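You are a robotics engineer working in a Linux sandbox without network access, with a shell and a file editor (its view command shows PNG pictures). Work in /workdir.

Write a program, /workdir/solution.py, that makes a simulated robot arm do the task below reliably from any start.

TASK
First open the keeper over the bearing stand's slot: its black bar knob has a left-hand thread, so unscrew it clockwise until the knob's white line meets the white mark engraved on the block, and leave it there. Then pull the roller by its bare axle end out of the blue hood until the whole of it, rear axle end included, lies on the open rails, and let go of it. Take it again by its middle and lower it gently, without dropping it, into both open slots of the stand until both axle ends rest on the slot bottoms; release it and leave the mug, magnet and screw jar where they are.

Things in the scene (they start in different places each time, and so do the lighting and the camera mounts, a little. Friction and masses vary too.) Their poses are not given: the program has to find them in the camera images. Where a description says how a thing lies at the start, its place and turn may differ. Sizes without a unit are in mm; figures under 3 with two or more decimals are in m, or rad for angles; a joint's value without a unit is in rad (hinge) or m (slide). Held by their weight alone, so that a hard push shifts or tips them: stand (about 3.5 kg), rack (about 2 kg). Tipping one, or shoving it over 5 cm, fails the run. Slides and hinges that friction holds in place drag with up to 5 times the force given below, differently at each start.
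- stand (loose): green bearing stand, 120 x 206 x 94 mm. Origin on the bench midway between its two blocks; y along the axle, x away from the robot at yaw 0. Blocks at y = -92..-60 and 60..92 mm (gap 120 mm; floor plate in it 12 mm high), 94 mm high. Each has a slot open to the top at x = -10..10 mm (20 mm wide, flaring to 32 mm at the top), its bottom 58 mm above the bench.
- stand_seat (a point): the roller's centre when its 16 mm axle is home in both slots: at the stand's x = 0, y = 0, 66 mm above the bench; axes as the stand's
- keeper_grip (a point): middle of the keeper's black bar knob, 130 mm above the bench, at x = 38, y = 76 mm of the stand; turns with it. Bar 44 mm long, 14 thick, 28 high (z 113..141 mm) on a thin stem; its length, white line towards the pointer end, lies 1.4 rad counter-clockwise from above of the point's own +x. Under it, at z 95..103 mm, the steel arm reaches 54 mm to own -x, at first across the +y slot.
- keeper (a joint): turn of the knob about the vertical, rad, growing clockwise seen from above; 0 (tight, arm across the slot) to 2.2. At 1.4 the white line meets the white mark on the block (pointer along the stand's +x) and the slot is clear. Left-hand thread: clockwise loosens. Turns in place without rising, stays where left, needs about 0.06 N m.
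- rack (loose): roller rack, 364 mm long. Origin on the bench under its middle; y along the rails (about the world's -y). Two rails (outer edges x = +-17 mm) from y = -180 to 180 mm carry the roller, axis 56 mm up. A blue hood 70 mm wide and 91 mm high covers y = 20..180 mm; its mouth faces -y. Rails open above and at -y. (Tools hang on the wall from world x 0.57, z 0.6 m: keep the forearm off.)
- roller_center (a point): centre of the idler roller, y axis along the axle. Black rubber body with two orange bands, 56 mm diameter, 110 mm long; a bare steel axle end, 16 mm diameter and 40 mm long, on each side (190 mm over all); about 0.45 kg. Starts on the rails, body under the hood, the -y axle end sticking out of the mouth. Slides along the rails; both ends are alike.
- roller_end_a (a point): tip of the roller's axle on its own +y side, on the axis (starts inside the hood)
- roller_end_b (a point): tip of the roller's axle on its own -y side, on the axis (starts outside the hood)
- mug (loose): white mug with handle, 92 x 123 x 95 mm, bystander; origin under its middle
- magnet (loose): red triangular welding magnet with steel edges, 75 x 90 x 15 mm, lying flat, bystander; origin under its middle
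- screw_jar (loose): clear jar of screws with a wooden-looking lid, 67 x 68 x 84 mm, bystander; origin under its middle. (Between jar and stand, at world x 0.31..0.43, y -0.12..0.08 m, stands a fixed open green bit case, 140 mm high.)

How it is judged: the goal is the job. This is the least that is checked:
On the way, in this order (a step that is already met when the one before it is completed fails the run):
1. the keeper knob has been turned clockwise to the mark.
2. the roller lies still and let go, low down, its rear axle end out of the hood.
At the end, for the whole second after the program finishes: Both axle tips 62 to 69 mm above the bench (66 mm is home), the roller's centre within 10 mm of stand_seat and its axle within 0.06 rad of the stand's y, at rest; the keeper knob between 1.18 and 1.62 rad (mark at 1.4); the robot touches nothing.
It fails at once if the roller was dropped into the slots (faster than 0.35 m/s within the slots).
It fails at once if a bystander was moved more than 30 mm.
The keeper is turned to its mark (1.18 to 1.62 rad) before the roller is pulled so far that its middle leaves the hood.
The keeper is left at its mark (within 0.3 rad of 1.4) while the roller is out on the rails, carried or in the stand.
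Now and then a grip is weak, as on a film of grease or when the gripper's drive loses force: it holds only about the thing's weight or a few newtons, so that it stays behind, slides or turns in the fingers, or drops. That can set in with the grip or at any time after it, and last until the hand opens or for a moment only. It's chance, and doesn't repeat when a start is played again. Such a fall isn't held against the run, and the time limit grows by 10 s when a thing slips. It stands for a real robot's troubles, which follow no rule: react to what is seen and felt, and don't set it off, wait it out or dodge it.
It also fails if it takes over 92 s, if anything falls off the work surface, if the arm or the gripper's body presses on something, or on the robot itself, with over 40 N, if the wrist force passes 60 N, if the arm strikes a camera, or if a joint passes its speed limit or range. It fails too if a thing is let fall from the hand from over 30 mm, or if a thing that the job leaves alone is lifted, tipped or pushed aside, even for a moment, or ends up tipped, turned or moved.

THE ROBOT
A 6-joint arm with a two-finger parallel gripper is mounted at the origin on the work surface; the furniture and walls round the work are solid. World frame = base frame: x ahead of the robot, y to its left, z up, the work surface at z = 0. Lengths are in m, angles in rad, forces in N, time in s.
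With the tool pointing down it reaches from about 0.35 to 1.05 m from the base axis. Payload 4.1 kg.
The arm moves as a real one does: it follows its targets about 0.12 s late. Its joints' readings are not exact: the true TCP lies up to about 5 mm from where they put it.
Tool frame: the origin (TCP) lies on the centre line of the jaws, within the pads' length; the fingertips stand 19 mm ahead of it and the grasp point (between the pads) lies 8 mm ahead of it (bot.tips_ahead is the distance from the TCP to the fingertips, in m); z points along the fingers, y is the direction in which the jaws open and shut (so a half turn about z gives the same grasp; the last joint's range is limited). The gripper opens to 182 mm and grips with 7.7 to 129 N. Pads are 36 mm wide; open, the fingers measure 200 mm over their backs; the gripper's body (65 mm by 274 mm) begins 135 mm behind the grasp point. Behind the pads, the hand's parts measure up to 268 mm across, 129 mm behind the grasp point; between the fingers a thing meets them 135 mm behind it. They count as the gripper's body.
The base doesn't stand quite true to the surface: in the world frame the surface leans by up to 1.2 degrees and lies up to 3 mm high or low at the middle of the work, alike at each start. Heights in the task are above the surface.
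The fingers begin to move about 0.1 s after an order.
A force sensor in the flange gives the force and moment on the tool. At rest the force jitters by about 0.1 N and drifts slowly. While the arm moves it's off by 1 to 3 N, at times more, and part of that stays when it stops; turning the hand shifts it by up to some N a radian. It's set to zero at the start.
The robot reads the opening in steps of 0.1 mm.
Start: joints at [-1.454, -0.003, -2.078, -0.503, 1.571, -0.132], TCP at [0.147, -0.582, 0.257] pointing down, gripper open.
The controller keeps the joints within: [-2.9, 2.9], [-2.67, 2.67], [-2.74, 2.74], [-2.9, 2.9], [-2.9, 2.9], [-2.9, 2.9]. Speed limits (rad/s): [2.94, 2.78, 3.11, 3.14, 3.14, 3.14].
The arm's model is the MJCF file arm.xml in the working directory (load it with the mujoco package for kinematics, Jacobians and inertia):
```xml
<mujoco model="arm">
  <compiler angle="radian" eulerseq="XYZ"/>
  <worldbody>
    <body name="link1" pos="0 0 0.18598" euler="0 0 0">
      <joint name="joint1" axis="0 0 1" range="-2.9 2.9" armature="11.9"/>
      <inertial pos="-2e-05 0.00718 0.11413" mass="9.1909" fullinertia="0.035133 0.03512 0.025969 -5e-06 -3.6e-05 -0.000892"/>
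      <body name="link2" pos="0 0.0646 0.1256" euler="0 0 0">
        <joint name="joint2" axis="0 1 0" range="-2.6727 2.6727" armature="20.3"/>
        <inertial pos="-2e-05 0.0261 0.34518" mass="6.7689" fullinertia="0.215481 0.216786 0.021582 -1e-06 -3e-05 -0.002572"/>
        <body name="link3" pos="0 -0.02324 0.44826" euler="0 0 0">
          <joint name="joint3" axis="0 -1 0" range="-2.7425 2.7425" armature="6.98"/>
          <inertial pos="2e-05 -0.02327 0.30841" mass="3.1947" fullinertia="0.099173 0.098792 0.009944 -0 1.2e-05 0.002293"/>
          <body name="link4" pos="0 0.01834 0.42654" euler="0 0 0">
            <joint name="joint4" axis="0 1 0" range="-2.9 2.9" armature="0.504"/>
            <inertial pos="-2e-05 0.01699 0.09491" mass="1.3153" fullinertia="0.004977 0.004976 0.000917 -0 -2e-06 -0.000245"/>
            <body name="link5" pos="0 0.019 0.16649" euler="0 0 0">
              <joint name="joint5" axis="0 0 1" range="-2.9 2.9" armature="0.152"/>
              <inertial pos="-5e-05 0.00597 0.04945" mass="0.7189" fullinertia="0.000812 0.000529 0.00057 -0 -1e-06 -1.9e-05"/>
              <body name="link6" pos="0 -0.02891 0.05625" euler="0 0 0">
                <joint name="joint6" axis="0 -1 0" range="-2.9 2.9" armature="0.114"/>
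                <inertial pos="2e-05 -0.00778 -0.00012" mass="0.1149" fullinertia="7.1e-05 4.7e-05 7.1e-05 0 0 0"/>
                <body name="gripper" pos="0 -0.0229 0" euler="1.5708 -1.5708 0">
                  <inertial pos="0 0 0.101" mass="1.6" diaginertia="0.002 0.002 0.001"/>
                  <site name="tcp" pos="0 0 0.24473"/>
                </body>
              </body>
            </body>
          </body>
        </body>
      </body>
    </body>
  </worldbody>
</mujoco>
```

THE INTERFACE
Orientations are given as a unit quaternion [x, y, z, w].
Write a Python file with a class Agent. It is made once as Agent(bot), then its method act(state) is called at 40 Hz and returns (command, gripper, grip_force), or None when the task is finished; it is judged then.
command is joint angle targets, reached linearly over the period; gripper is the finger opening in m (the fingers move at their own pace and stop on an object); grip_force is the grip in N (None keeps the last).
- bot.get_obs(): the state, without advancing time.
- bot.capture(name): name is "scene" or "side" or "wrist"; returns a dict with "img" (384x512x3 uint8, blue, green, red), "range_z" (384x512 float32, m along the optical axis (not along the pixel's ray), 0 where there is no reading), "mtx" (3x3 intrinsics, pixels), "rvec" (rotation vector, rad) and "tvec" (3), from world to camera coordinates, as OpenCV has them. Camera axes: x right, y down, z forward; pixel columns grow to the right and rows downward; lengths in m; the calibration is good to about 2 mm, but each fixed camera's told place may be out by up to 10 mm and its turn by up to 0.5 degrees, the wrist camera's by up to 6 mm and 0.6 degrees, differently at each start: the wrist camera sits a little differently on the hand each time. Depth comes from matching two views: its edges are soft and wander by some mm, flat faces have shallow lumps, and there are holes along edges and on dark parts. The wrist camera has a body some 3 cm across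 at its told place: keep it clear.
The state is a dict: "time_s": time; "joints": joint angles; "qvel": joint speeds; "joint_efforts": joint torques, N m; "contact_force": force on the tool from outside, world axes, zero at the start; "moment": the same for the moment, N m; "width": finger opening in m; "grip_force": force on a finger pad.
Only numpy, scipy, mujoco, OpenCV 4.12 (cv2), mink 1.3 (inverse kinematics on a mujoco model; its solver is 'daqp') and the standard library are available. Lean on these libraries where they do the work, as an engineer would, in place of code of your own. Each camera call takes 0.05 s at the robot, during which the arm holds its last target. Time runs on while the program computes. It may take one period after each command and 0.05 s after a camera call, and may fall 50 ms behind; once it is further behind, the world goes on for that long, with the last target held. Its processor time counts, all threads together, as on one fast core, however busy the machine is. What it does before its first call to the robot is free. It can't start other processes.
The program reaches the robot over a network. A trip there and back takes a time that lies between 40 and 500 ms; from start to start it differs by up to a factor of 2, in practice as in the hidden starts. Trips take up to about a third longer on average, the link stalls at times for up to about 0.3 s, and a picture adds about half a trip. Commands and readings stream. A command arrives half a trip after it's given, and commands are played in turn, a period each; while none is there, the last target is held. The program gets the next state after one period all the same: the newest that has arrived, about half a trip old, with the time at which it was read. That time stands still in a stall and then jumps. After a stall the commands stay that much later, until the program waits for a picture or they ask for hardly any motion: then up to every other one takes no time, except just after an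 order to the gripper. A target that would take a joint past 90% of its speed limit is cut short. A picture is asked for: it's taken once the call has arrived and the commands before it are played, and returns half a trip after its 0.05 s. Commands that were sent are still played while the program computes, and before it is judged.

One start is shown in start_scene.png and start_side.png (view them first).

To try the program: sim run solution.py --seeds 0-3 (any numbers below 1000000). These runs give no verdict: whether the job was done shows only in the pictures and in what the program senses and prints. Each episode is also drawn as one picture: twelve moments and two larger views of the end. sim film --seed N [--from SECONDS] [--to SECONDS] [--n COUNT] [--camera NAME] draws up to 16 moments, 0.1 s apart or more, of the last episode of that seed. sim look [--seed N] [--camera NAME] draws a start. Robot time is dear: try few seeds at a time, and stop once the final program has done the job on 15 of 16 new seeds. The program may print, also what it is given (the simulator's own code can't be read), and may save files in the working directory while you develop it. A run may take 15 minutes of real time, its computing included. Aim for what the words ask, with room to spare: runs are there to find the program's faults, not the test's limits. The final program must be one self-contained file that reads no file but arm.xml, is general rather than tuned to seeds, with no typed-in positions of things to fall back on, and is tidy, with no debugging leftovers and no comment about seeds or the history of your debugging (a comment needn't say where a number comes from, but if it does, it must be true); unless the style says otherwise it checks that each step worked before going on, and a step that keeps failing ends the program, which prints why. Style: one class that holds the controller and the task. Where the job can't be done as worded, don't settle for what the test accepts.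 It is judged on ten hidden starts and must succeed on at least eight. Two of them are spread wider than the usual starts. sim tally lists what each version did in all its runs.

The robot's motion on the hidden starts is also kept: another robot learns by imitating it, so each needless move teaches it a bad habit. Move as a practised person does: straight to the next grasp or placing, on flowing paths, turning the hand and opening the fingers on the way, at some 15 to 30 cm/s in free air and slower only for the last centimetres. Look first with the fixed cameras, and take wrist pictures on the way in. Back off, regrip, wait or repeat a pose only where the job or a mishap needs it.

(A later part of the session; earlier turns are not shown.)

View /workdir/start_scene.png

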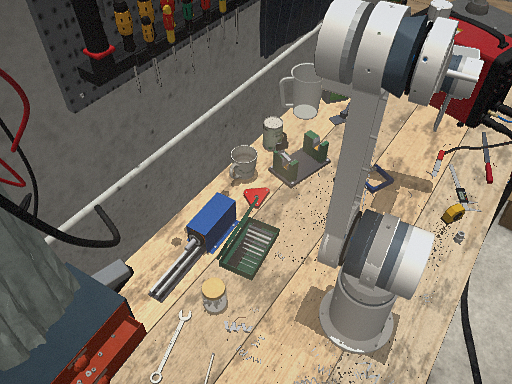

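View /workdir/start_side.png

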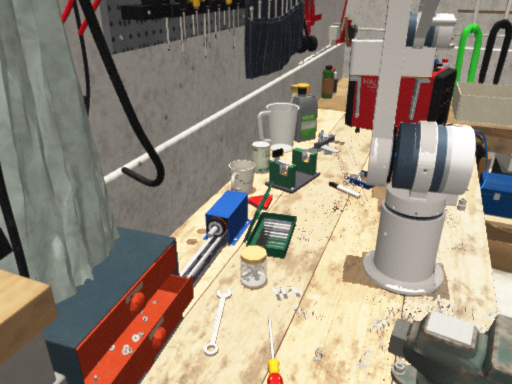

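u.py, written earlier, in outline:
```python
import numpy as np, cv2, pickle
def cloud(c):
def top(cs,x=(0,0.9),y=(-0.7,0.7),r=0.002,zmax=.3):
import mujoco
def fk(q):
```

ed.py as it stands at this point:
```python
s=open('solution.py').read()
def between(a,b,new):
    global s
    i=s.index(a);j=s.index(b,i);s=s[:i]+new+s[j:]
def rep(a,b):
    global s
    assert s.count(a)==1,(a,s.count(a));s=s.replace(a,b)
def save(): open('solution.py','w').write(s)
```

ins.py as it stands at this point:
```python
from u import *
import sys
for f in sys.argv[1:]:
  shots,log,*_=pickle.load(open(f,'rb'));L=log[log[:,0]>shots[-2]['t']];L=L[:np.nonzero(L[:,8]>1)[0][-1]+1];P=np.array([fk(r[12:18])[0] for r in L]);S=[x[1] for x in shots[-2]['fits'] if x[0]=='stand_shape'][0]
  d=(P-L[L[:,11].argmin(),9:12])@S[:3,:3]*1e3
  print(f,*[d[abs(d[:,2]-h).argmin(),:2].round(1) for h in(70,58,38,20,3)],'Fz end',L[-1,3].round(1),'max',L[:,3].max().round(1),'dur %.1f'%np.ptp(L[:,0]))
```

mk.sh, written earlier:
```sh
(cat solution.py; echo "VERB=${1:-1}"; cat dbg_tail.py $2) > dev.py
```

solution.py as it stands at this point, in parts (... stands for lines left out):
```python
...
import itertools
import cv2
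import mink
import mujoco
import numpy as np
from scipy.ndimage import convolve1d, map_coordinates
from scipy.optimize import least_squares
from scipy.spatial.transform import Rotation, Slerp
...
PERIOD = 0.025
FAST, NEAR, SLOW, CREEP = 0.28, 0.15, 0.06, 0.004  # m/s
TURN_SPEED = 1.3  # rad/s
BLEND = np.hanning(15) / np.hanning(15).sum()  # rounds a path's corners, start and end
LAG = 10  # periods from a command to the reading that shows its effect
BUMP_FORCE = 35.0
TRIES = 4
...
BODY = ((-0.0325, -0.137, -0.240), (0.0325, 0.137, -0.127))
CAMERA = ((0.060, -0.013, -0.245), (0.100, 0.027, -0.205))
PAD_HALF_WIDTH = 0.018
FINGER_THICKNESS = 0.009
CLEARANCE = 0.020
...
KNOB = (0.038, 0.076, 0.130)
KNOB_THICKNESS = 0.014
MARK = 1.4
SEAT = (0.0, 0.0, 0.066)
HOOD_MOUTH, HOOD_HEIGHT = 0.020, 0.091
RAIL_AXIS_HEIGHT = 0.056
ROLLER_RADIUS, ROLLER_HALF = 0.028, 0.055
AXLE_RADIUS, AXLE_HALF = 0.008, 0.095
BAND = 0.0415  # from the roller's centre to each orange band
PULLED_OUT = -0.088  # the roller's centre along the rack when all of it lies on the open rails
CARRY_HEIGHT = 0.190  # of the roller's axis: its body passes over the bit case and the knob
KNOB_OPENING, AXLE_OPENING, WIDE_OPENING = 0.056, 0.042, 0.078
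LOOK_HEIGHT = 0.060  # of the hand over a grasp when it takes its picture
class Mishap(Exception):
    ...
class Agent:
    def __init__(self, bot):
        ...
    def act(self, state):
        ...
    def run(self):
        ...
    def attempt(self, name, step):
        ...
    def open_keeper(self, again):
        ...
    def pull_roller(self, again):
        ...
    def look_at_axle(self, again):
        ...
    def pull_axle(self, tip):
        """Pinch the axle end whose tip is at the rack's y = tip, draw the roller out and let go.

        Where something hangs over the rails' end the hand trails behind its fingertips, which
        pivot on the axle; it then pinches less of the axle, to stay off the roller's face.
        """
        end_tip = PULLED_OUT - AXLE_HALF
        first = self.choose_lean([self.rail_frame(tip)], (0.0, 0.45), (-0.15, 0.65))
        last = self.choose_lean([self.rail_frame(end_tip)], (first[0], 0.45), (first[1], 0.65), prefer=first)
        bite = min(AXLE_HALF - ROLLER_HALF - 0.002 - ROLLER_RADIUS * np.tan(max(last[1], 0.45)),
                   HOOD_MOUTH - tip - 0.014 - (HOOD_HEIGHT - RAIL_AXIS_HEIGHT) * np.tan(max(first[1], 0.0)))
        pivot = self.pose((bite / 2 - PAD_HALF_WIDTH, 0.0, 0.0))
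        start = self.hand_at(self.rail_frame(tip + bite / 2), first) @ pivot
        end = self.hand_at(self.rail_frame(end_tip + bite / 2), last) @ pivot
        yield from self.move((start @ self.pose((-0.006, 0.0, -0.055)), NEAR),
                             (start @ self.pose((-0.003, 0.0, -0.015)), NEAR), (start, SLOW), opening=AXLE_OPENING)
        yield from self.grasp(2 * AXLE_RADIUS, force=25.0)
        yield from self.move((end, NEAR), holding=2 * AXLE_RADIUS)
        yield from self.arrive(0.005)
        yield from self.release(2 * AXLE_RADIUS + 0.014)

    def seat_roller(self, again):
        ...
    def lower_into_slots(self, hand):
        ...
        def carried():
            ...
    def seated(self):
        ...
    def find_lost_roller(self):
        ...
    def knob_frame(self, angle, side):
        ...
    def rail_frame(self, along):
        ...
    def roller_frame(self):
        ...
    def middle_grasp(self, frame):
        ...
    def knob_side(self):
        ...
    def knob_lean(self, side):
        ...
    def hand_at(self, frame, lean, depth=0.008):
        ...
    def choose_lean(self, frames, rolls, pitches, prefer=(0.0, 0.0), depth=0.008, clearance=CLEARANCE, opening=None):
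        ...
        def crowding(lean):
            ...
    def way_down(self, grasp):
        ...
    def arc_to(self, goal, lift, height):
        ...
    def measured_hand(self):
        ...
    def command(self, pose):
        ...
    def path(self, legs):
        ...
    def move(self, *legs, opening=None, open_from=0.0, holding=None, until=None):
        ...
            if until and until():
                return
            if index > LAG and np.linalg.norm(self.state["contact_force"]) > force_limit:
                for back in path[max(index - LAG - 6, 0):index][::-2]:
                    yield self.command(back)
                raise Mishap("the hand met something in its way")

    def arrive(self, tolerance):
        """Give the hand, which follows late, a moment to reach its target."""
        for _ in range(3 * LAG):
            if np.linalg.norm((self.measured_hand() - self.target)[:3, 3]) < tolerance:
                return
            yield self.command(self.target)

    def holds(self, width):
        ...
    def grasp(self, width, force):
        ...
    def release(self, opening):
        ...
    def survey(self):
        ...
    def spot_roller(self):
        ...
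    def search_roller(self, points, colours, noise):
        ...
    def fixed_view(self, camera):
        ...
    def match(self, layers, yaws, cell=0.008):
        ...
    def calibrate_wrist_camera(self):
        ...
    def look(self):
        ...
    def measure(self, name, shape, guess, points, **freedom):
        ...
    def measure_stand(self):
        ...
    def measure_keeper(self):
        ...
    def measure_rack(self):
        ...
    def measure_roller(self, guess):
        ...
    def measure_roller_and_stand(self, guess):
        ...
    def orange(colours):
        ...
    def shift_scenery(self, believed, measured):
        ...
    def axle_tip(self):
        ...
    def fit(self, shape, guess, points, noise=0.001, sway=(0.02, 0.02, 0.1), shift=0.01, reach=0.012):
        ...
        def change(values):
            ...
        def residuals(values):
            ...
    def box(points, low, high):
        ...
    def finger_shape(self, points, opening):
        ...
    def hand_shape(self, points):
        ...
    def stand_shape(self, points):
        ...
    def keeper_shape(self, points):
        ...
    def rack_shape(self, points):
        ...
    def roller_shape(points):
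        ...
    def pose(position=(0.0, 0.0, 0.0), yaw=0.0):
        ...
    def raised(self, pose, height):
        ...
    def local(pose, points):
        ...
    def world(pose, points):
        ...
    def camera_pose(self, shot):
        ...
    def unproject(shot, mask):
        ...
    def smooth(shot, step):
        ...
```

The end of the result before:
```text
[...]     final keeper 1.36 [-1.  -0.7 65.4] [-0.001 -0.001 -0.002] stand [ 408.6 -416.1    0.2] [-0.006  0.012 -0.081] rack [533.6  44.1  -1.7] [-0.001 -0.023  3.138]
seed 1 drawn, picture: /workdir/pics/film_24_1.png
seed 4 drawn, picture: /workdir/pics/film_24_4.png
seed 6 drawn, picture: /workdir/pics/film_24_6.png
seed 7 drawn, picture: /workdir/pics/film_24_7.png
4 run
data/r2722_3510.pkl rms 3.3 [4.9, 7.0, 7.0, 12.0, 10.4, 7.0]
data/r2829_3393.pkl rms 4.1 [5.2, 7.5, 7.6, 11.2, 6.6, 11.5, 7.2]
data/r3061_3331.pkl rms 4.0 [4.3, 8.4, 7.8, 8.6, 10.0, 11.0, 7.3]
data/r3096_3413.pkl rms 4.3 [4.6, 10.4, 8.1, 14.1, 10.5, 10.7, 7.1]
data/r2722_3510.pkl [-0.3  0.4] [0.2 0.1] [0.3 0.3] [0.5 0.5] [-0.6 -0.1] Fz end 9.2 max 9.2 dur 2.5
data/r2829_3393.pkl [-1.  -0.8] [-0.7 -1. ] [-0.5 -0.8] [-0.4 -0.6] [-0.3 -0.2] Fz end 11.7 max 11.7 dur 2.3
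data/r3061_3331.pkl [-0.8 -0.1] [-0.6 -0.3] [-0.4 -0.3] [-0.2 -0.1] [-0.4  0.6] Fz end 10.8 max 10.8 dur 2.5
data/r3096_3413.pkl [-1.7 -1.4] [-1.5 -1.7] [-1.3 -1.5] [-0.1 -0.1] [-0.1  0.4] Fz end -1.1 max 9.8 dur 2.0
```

```bash
cd /workdir; python - <<'E'
from u import *
for f in('r3061_3331','r3096_3413'):
  shots,log,*_=pickle.load(open(f'data/{f}.pkl','rb'))
  for r in log[(log[:,0]>8.9)&(log[:,0]<12.7)][::5]: print('%.2f'%r[0],r[1:4].round(1),'w%.1f'%(r[7]*1e3),(r[9:12]*1e3).round(1),((fk(r[12:18])[0]-r[9:12])*1e3).round(1),((r[19:25]-r[12:18])*1e3).round(1))
  print()
E
```

```text
8.92 [-1.9  0.  -0.3] w42.0 [509.3 138.4  61.6] [-1.7  5.6  1.8] [-9.2  6.9 -0.1 -7.3 -3.1 -1.4]
9.04 [-0.8 -0.3 -0.5] w42.0 [509.3 138.4  61.6] [-0.7  2.9  0.3] [-4.7  1.1  0.  -1.  -1.6 -0.5]
9.17 [-1.1 -0.5  0.3] w22.8 [509.3 138.4  61.6] [-0.1  1.3  0.5] [-1.9  1.1  0.  -0.  -0.9 -0.2]
9.28 [ 0.4  0.8 -1. ] w15.5 [509.3 138.9  61.6] [0.2 0.2 0.7] [-0.8  1.5 -0.4 -1.1  0.8  0.2]
9.42 [ 0.2  0.9 -1. ] w15.5 [509.4 147.   61.8] [ 0.3 -8.3  0.5] [ -0.4   8.7  -6.2 -25.8  28.5  -2.2]
9.54 [-0.8 -2.8 -1.5] w15.5 [509.5 164.6  62. ] [  1.1 -25.2   0.7] [ -0.6  25.4 -16.2 -71.2  85.9  -6.1]
9.67 [-1.4 -2.9  2.4] w15.5 [509.6 183.4  62.3] [  1.1 -30.7   0.7] [ -0.5  40.1 -18.1 -95.  104.4  -4.8]
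9.79 [-4.8 -4.5  8.2] w15.5 [509.7 202.1  62.6] [  1.2 -31.8   0.5] [  -0.1   51.8  -15.8 -105.5  108.3   -2.3]
9.92 [-6.1 -3.5  7.8] w15.5 [509.8 220.9  62.9] [  1.1 -31.8   0.3] [   0.6   63.5  -12.1 -114.4  108.2    0.8]
10.04 [-5.  -4.3  8.9] w15.5 [509.9 239.6  63.2] [  1.1 -31.7   0.3] [   1.8   75.5   -7.4 -122.9  107.4    5.2]
10.17 [-5.7 -3.3  8. ] w15.5 [510.  258.4  63.5] [  1.2 -31.9   0.3] [   3.8   87.5   -1.5 -130.9  106.3   12.6]
10.29 [-3.6 -4.7  6. ] w15.5 [510.1 277.   63.8] [  1.5 -32.4   0.1] [   7.    98.3    5.6 -137.5  104.9   20.1]
10.42 [-4.7 -3.7  5.5] w15.5 [510.1 290.2  64. ] [  1.2 -28.2  -0.3] [  10.    87.2   12.3 -114.8   85.3   21.4]
10.54 [ 4.3 -4.9 10.3] w15.5 [510.1 292.7  64. ] [ -1.1 -16.1  -1.9] [ 10.7  36.1  13.4 -43.5  38.5  14.1]
10.66 [ 2.6 -5.  12. ] w15.5 [510.1 292.7  64. ] [-2.  -9.5 -4.2] [10.7  3.5 10.  -5.7 13.1  8.1]
10.79 [ 0.3 -4.5  8.3] w15.5 [510.1 292.7  64. ] [-1.8 -7.8 -3.5] [10.7 -1.6  9.2  2.5  6.8  6.3]
10.92 [ 0.2 -4.4  6.9] w15.5 [510.1 292.7  64. ] [-1.8 -7.7 -3.3] [10.7 -1.6  9.2  3.   6.2  6.1]
11.03 [ 0.1 -4.4  6.9] w15.5 [510.1 292.7  64. ] [-1.8 -7.7 -3.3] [10.7 -1.6  9.2  3.   6.3  6. ]
11.17 [ 0.3 -4.7  6.8] w15.5 [510.1 292.7  64. ] [-1.8 -7.7 -3.3] [10.7 -1.6  9.2  3.   6.3  6. ]
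11.29 [ 0.3 -4.6  6.8] w15.5 [510.1 292.7  64. ] [-1.8 -7.7 -3.3] [10.6 -1.6  9.2  3.   6.3  6. ]
11.42 [-0.  -4.5  6.8] w15.5 [510.1 292.7  64. ] [-1.8 -7.7 -3.3] [10.7 -1.6  9.2  3.   6.2  6. ]
11.54 [-0.6 -1.9 -2.1] w19.5 [510.1 292.7  64. ] [-1.9 -7.7 -3.4] [10.6 -1.7  9.2  2.8  6.3  6. ]
11.67 [-1.4 -2.2 -2.3] w29.3 [509.7 291.7  65.9] [-1.2 -6.  -4.9] [  8.2 -10.    5.1   8.9   5.2   1.2]
11.79 [-0.7 -0.9 -3.1] w29.9 [506.9 285.7  77.1] [  2.6   2.7 -14.6] [ -7.5 -59.  -17.2  45.8   6.5 -12.8]
11.92 [ 0.1 -0.7 -3.3] w29.9 [502.9 277.2  93.1] [  7.2  12.2 -25.3] [ -25.6 -112.9  -41.1   84.4    9.1  -31. ]
12.03 [ 0.1 -0.8 -2. ] w29.9 [499.5 267.7 108.2] [  7.6  20.1 -25.9] [ -36.4 -139.9  -43.4  120.     0.1  -33.6]
12.16 [-0.5 -1.1 -2.3] w47.3 [500.7 251.3 114.8] [  2.1  28.6 -15.6] [  -9.9 -177.4   -4.8  226.5  -87.3  -12. ]
12.28 [0.3 1.  0.1] w73.6 [505.7 229.1 114.5] [-6.7 39.7 -4.6] [  33.  -181.4   59.7  328.6 -210.    27. ]
12.42 [-2.7 -2.4 -0.3] w77.7 [510.  210.9 113.8] [-11.3  31.   -4.3] [  50.8 -104.8   93.2  281.2 -207.2   48.7]
12.54 [-1.1 -0.8  0.7] w78.0 [511.2 205.8 113.6] [-4.  16.   0.9] [  27.   -30.5   51.   132.7 -106.2   28.2]

8.91 [ 0.1 -0.6 -0.3] w42.0 [508.1 120.2  61.5] [-1.8  6.4 10.8] [-10.5  39.4  -2.7 -42.9  -3.6  -5.1]
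9.03 [0.7 0.6 0.6] w42.0 [508.2 119.9  60.1] [-1.4  6.7  4.6] [-11.1  16.5  -1.3 -17.8  -3.5  -2.9]
9.16 [ 0.3 -0.5  0.1] w42.0 [508.2 119.9  60.1] [-0.9  4.8  0.8] [-7.4  2.9 -0.5 -3.5 -3.5 -1. ]
9.28 [ 0.4 -0.8  0.1] w37.9 [508.2 119.9  60.1] [-0.2  2.9  0.5] [-3.6  1.  -0.2 -0.4 -3.5 -0.4]
9.40 [3.8 0.1 2. ] w15.5 [508.2 119.9  60.1] [0.3 1.8 0.8] [-1.5  1.1 -0.3  0.3 -3.2  0. ]
9.53 [ 1.8 -0.1 -1.3] w15.5 [508.2 121.1  60.1] [ 0.5 -0.4  0.8] [-0.   1.7 -0.7 -1.5  1.5  0.6]
9.66 [ 2.  -0.1 -1.1] w15.5 [507.9 131.7  60.1] [  0.8 -11.3   0.7] [  4.9   8.1  -4.6 -21.1  29.5   3.8]
9.78 [ 1.3 -2.6 -0.9] w15.5 [507.5 149.9  60.2] [  1.6 -28.2   0.6] [ 13.   19.4  -8.9 -48.4  72.6   9.9]
9.90 [-1.8 -1.3  6.6] w15.5 [507.1 168.7  60.3] [  2.6 -35.9   0.7] [ 21.4  29.   -9.5 -63.5  83.9  16. ]
10.03 [-4.1 -3.4 10.2] w15.5 [506.6 187.4  60.4] [  3.3 -37.5   0.5] [ 25.4  35.4  -7.8 -69.   82.6  16.7]
10.16 [-2.1 -2.9  9.1] w15.5 [506.2 206.1  60.4] [  3.5 -37.5   0.4] [ 26.2  42.7  -5.9 -76.2  81.7  18.9]
10.28 [-3.1 -2.7  8.7] w15.5 [505.8 224.9  60.5] [  3.8 -37.3   0.4] [ 26.8  50.2  -3.6 -83.3  80.7  21.1]
10.41 [-4.3 -2.6  7.3] w15.5 [505.3 243.6  60.6] [  4.  -37.2   0.3] [ 27.5  57.9  -0.7 -90.2  79.6  23.6]
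10.53 [-1.8 -1.3  7. ] w15.5 [504.9 260.6  60.6] [  4.2 -35.4   0.3] [ 27.4  61.2   2.5 -90.5  74.2  25. ]
10.66 [-0.4 -3.4 12. ] w15.5 [504.8 267.5  60.7] [  3.8 -24.    0.2] [ 21.4  38.9   3.9 -54.   45.5  17.7]
10.78 [ 4.9 -2.9 13.9] w15.5 [504.8 267.9  60.7] [  2.3 -11.9  -1. ] [ 14.3   8.6   3.8 -10.1  15.6   8.9]
10.91 [ 2.9 -3.3 14.1] w15.5 [504.8 267.9  60.7] [ 1.5 -8.3 -1.7] [12.1 -0.7  3.9  2.2  6.7  5.6]
11.03 [ 1.9 -2.9 11.8] w15.5 [504.8 267.9  60.7] [ 1.6 -7.8 -1.3] [12.  -0.8  3.9  3.3  5.3  4.9]
11.16 [ 1.9 -3.1 11.5] w15.5 [504.8 267.9  60.7] [ 1.6 -7.8 -1.3] [12.  -0.8  3.9  3.4  5.2  4.8]
11.28 [ 1.8 -3.1 11.3] w15.5 [504.8 267.9  60.7] [ 1.6 -7.8 -1.2] [12.  -0.8  3.9  3.4  5.2  4.8]
11.41 [ 1.9 -3.1 11.3] w15.5 [504.8 267.9  60.7] [ 1.6 -7.8 -1.3] [12.  -0.9  3.9  3.4  5.2  4.8]
11.53 [ 1.9 -3.2 11.3] w15.5 [504.8 267.9  60.7] [ 1.6 -7.8 -1.3] [12.  -0.9  3.9  3.4  5.2  4.8]
11.65 [ 1.8 -3.1 11.3] w15.5 [504.8 267.9  60.7] [ 1.6 -7.8 -1.2] [12.  -0.8  3.9  3.4  5.2  4.8]
11.78 [ 0.8 -1.2  1.6] w27.3 [504.7 267.7  61.1] [ 1.4 -7.3 -1.8] [11.1 -2.8  3.5  4.8  5.1  3. ]
11.90 [-0.1 -0.3  1.7] w29.8 [503.3 265.   68.7] [ 1.4 -1.6 -9.1] [  1.5 -35.2  -4.2  31.3   3.5  -3.5]
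12.03 [-0.3 -0.2 -0.5] w29.9 [500.3 259.3  85.1] [  3.    5.6 -24.8] [ -11.9 -100.   -18.9   81.5    4.6  -15.2]
12.16 [1.1 0.3 0.6] w29.9 [497.2 253.1 102.4] [  4.5  12.2 -29.9] [ -23.6 -129.3  -24.9  108.     4.1  -22.9]
12.22 [0.3 0.8 1.5] w30.4 [496.6 240.9 113.9] [  2.9  23.6 -31.5] [ -19.6 -171.6  -10.6  182.5  -44.9  -18.4]
12.41 [-0.2  0.1  4.4] w67.2 [500.8 217.6 114.3] [-2.9 41.1 -6.4] [  21.6 -136.5   46.6  257.4 -184.1   19. ]
12.53 [0.6 1.6 1.1] w77.3 [505.7 193.8 112.5] [-11.   61.7  -5.6] [  59.1 -146.8   99.3  358.4 -325.    56.4]
12.65 [-1.5 -1.2  0.9] w78.0 [507.8 183.4 111.8] [-18.5  52.9  -8.3] [  71.9  -94.4  118.3  309.7 -318.7   72.1]
```

```bash
cd /workdir; python - <<'E'
from ed import *
between("    def arrive","    def holds","")
rep('''        yield from self.move((end, NEAR), holding=2 * AXLE_RADIUS)
        yield from self.arrive(0.005)
''','''
        # A loaded arm stops short of its target, so the pull ends on the measured position.
        outwards = -self.rack[:3, 1]
        yield from self.move((self.pose(-0.004 * outwards) @ end, NEAR), (self.pose(0.012 * outwards) @ end, 0.025),
                             holding=2 * AXLE_RADIUS,
                             until=lambda: (end - self.measured_hand())[:3, 3] @ outwards < 0.005)
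''')
save()
E
sh mk.sh 0; rm data/r*; sim run dev.py --seeds 1,6,8-13; python ins.py data/r*pkl
```

```text
seed 1: ran (21.73 s, 0.26 s of it while the program computed)
  peaks (forces smoothed over 0.04 s; joint_speed as a share of its limit): {'wrist_N': 15.25, 'joint_speed': 0.54}
  printed:
    r3061_3331
    Done: the roller is seated and the keeper is at its mark.
    peakF free/grip [3, 18, 8, 14, 4, 12, 2] 2.49 keeper 0.00 | 5.55 keeper 0.10 | 7.83 tip -0.0240 | 12.30 roller d [ 1.2  3.4 -0.5] | 16.77 roller d [ 0.   0.2 -1. ] | 16.77 keeper 1.34 | 20.40 roller d [ 0.1 -1.4 -0.4] | 20.40 keeper 1.34
     [-0.  0.] g123 w084   [-0.  0.] g117 w082   [0.1 0. ] g063 w025   [0.1 0. ] g051 w023   [0.25 0.55] g020 w037   [0.1  0.15] g028 w022   [0.1 0.1] g027 w025   [0.  0.1] g077 w091 
    final keeper 1.34 [ 0.2 -0.8 65.6] [ 0.003  0.001 -0.016] stand [ 418.6 -342.4   -0.3] [-0.004  0.01   0.251] rack [509.2 116.4  -2. ] [ 0.002 -0.016  3.124]
seed 6: ran (22.02 s, 0.27 s of it while the program computed)
  peaks (forces smoothed over 0.04 s; joint_speed as a share of its limit): {'wrist_N': 14.01, 'joint_speed': 0.41}
  printed:
    r3096_3413
    Done: the roller is seated and the keeper is at its mark.
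    peakF free/grip [5, 13, 8, 16, 4, 12, 3] 2.50 keeper 0.00 | 5.49 keeper 0.28 | 8.03 tip -0.0321 | 12.54 roller d [0.  3.6 0.4] | 17.38 roller d [ 0.1  0.5 -0.6] | 17.38 keeper 1.36 | 20.70 roller d [0.8 0.2 0.1] | 20.70 keeper 1.36
     [-0.  0.] g098 w087   [-0.  0.] g097 w087   [0.1 0. ] g082 w028   [0.1 0. ] g046 w025   [0.2 0.4] g020 w038   [ 0.1 -0. ] g027 w025   [ 0.05 -0.  ] g027 w020   [ 0. -0.] g068 w133 
    final keeper 1.36 [ 0.1  0.1 65.9] [ 0.    -0.001  0.001] stand [ 384.9 -426.4   -1.6] [-0.01   0.007 -0.104] rack [510.6  93.1  -3.9] [ 0.006 -0.01  -3.128]
seed 8: ran (24.29 s, 0.18 s of it while the program computed)
  peaks (forces smoothed over 0.04 s; joint_speed as a share of its limit): {'wrist_N': 16.66, 'joint_speed': 0.41}
  printed:
    r2808_3709
    Try 1 to seat the roller: the roller caught on the stand.
    Done: the roller is seated and the keeper is at its mark.
    peakF free/grip [3, 21, 8, 13, 5, 14, 2] 2.47 keeper 0.00 | 5.47 keeper 0.24 | 7.68 tip -0.0264 | 12.05 roller d [ 1.9  2.6 -0.6] | 16.49 roller d [-0.   0.2 -1.4] | 16.49 keeper 1.36 | 19.31 roller d [-0.  -0.1 -0. ] | 19.31 keeper 1.36 | 22.97 roller d [ 0.6 -0.6 -0.7] | 22.97 keeper 1.36
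     [-0.  0.] g124 w111   [-0.  0.] g124 w110   [0.1 0. ] g120 w031   [0.05 0.  ] g045 w021   [0.2 0.2] g024 w040   [ 0.05 -0.  ] g039 w019   [ 0.05 -0.  ] g048 w024   [ 0. -0.] g068 w135   [0.     0.0006] g067 w134 
    final keeper 1.36 [ 0.9 -0.5 65.4] [ 0.003 -0.001 -0.01 ] stand [ 376.1 -378.     0.2] [-0.004  0.013  0.171] rack [499.2  48.7  -1.7] [ 0.001 -0.017  3.128]
seed 9: ran (21.21 s, 0.38 s of it while the program computed)
  peaks (forces smoothed over 0.04 s; joint_speed as a share of its limit): {'wrist_N': 18.82, 'joint_speed': 0.66}
  printed:
    r2700_3356
    Done: the roller is seated and the keeper is at its mark.
    peakF free/grip [4, 8, 6, 15, 5, 20, 3] 2.56 keeper 0.00 | 5.50 keeper 0.18 | 7.59 tip -0.0270 | 11.97 roller d [ 0.9  1.4 -0.9] | 16.32 roller d [-1.4  0.7 -4.8] | 16.32 keeper 1.36 | 19.89 roller d [ 0.4 -0.5 -0.7] | 19.89 keeper 1.36
     [-0.  0.] g126 w099   [-0.  0.] g124 w094   [0.2 0. ] g077 w022   [0.2  0.05] g038 w020   [0.4 0.6] g021 w034   [0.25 0.2 ] g023 w021   [0.3 0.1] g021 w030   [0.  0.1] g082 w116 
    final keeper 1.36 [-0.1 -0.1 65.3] [-0.    -0.    -0.006] stand [ 395.5 -282.     0.7] [-0.003  0.012  0.153] rack [522.3 118.9  -1.2] [-0.    -0.014  3.006]
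seed 10: ran (20.51 s, 0.33 s of it while the program computed)
  peaks (forces smoothed over 0.04 s; joint_speed as a share of its limit): {'wrist_N': 11.73, 'joint_speed': 0.41}
  printed:
    r2742_3435
    Done: the roller is seated and the keeper is at its mark.
    peakF free/grip [4, 14, 5, 12, 4, 8, 3] 2.56 keeper 0.00 | 5.53 keeper 0.20 | 7.59 tip -0.0228 | 11.81 roller d [-0.6  2.3 -0.4] | 16.07 roller d [ 0.2 -0.8 -0.1] | 16.07 keeper 1.38 | 19.19 roller d [ 0.3 -0.   0. ] | 19.19 keeper 1.38
     [-0.  0.] g125 w116   [-0.  0.] g123 w113   [0.25 0.  ] g093 w020   [ 0.25 -0.1 ] g018 w017   [ 0.25 -0.05] g025 w029   [ 0.25 -0.1 ] g026 w020   [ 0.2  -0.25] g018 w016   [ 0.   -0.25] g043 w150 
    final keeper 1.38 [-0.7 -0.5 65.8] [ 0.002 -0.003  0.002] stand [ 365.1 -299.3   -0.3] [-0.006  0.008 -0.045] rack [540.   -9.6  -2.3] [ 0.001 -0.018 -3.067]
seed 11: ran (20.56 s, 0.33 s of it while the program computed)
  peaks (forces smoothed over 0.04 s; joint_speed as a share of its limit): {'wrist_N': 30.36, 'joint_speed': 0.49}
  printed:
    r2669_3348
    HIGH 17.9917 [-11.9913  11.4375  28.9962]
    Done: the roller is seated and the keeper is at its mark.
    peakF free/grip [3, 14, 4, 15, 5, 33, 3] 2.43 keeper 0.00 | 5.40 keeper 0.18 | 7.49 tip -0.0313 | 11.92 roller d [-2.7  0.7  0. ] | 16.24 roller d [-0.   0.8 -0.7] | 16.24 keeper 1.36 | 19.24 roller d [ 0.7 -1.  -0.2] | 19.24 keeper 1.36
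     [-0.  0.] g122 w099   [-0.  0.] g121 w093   [0.3 0. ] g085 w025   [ 0.3 -0.1] g022 w022   [0.45 0.45] g023 w041   [ 0.3 -0. ] g028 w022   [ 0.3 -0. ] g030 w022   [ 0. -0.] g068 w137 
    final keeper 1.36 [-1.2 -0.2 65.8] [ 0.001 -0.001  0.002] stand [ 385.1 -302.9   -1.2] [-0.009  0.011  0.025] rack [547.5  85.6  -3.2] [ 0.004 -0.018 -3.088]
seed 12: ran (21.7 s, 0.47 s of it while the program computed)
  peaks (forces smoothed over 0.04 s; joint_speed as a share of its limit): {'wrist_N': 16.65, 'joint_speed': 0.41}
  printed:
    r2720_3343
    Done: the roller is seated and the keeper is at its mark.
    peakF free/grip [4, 8, 5, 13, 5, 19, 3] 2.29 keeper 0.00 | 5.28 keeper 0.10 | 7.88 tip -0.0328 | 11.98 roller d [-0.3  4.9 -0.5] | 16.89 roller d [-0.2  0.3 -1.3] | 16.89 keeper 1.36 | 20.38 roller d [ 0.4 -0.9 -0.3] | 20.38 keeper 1.36
     [-0.  0.] g084 w053   [-0.  0.] g082 w059   [0.1 0. ] g033 w051   [0. 0.] g025 w034   [0.   0.65] g017 w035   [0.15 0.35] g038 w054   [0.15 0.3 ] g033 w055   [0.  0.3] g074 w118 
    final keeper 1.36 [ 0.  -1.  65.7] [-0.     0.001 -0.003] stand [ 406.7 -391.3   -1. ] [-0.008  0.009 -0.205] rack [485.6 150.6  -2.7] [ 0.002 -0.011 -3.08 ]
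seed 13: ran (21.58 s, 0.33 s of it while the program computed)
  peaks (forces smoothed over 0.04 s; joint_speed as a share of its limit): {'wrist_N': 14.93, 'joint_speed': 0.41}
  printed:
    r2636_3376
    Done: the roller is seated and the keeper is at its mark.
    peakF free/grip [4, 17, 9, 8, 3, 14, 3] 2.30 keeper 0.00 | 5.34 keeper 0.02 | 7.88 tip -0.0288 | 12.04 roller d [-1.7  4.1 -0.7] | 16.65 roller d [-0.3  2.  -1.6] | 16.65 keeper 1.34 | 20.27 roller d [ 0.6 -0.5 -0.7] | 20.27 keeper 1.34
     [-0.  0.] g117 w076   [-0.  0.] g117 w076   [0.2 0. ] g058 w025   [0.2 0. ] g037 w022   [0.2 0.6] g021 w021   [0.2  0.15] g028 w022   [0.2  0.15] g035 w022   [0.   0.15] g081 w128 
    final keeper 1.34 [ 0.1 -0.3 65.4] [ 0.     0.    -0.002] stand [ 392.3 -370.9    0.3] [-0.007  0.009 -0.167] rack [527.5 114.4  -2. ] [-0.001 -0.013 -3.067]
seed 1 drawn, picture: /workdir/pics/film_32_1.png
seed 6 drawn, picture: /workdir/pics/film_32_6.png
seed 8 drawn, picture: /workdir/pics/film_32_8.png
seed 9 drawn, picture: /workdir/pics/film_32_9.png
seed 10 drawn, picture: /workdir/pics/film_32_10.png
seed 11 drawn, picture: /workdir/pics/film_32_11.png
seed 12 drawn, picture: /workdir/pics/film_32_12.png
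seed 13 drawn, picture: /workdir/pics/film_32_13.png
8 run
data/r2636_3376.pkl [-1.2 -1.3] [-0.9 -1.3] [-0.8 -1.2] [0.1 0.1] [-0.6  0.5] Fz end 12.8 max 12.8 dur 2.5
data/r2669_3348.pkl [-0.6 -0.1] [-0.6 -0.6] [-0.4 -0.4] [-0.2 -0.2] [-0.1  0. ] Fz end 27.7 max 29.0 dur 1.9
data/r2700_3356.pkl [-0.7 -0.2] [-0.5 -0.4] [-0.2 -0.3] [-0.1 -0.1] [-0.4  0.6] Fz end 17.6 max 17.6 dur 2.4
data/r2720_3343.pkl [-1. -1.] [-0.7 -1.1] [-0.6 -0.9] [-0.4 -0.8] [-0.8 -0.1] Fz end 3.3 max 15.5 dur 2.4
data/r2742_3435.pkl [-0.   0.2] [ 0.1 -0. ] [0.1 0. ] [0.1 0. ] [-0.3  0.3] Fz end -3.5 max 1.2 dur 2.0
data/r2808_3709.pkl [-1.2 -1.6] [-0.2 -0.6] [ 0.1 -0. ] [0.2 0.1] [0.1 0.8] Fz end 9.5 max 9.5 dur 2.5
data/r3061_3331.pkl [-1.2 -0.4] [-0.9 -0.7] [-0.7 -0.6] [-0.6 -0.4] [-0.7  0.3] Fz end 10.8 max 10.8 dur 2.5
data/r3096_3413.pkl [-2.  -1.6] [-1.7 -1.8] [-0.1 -0.1] [0.1 0.1] [0.  0.6] Fz end 1.2 max 10.5 dur 2.0
```

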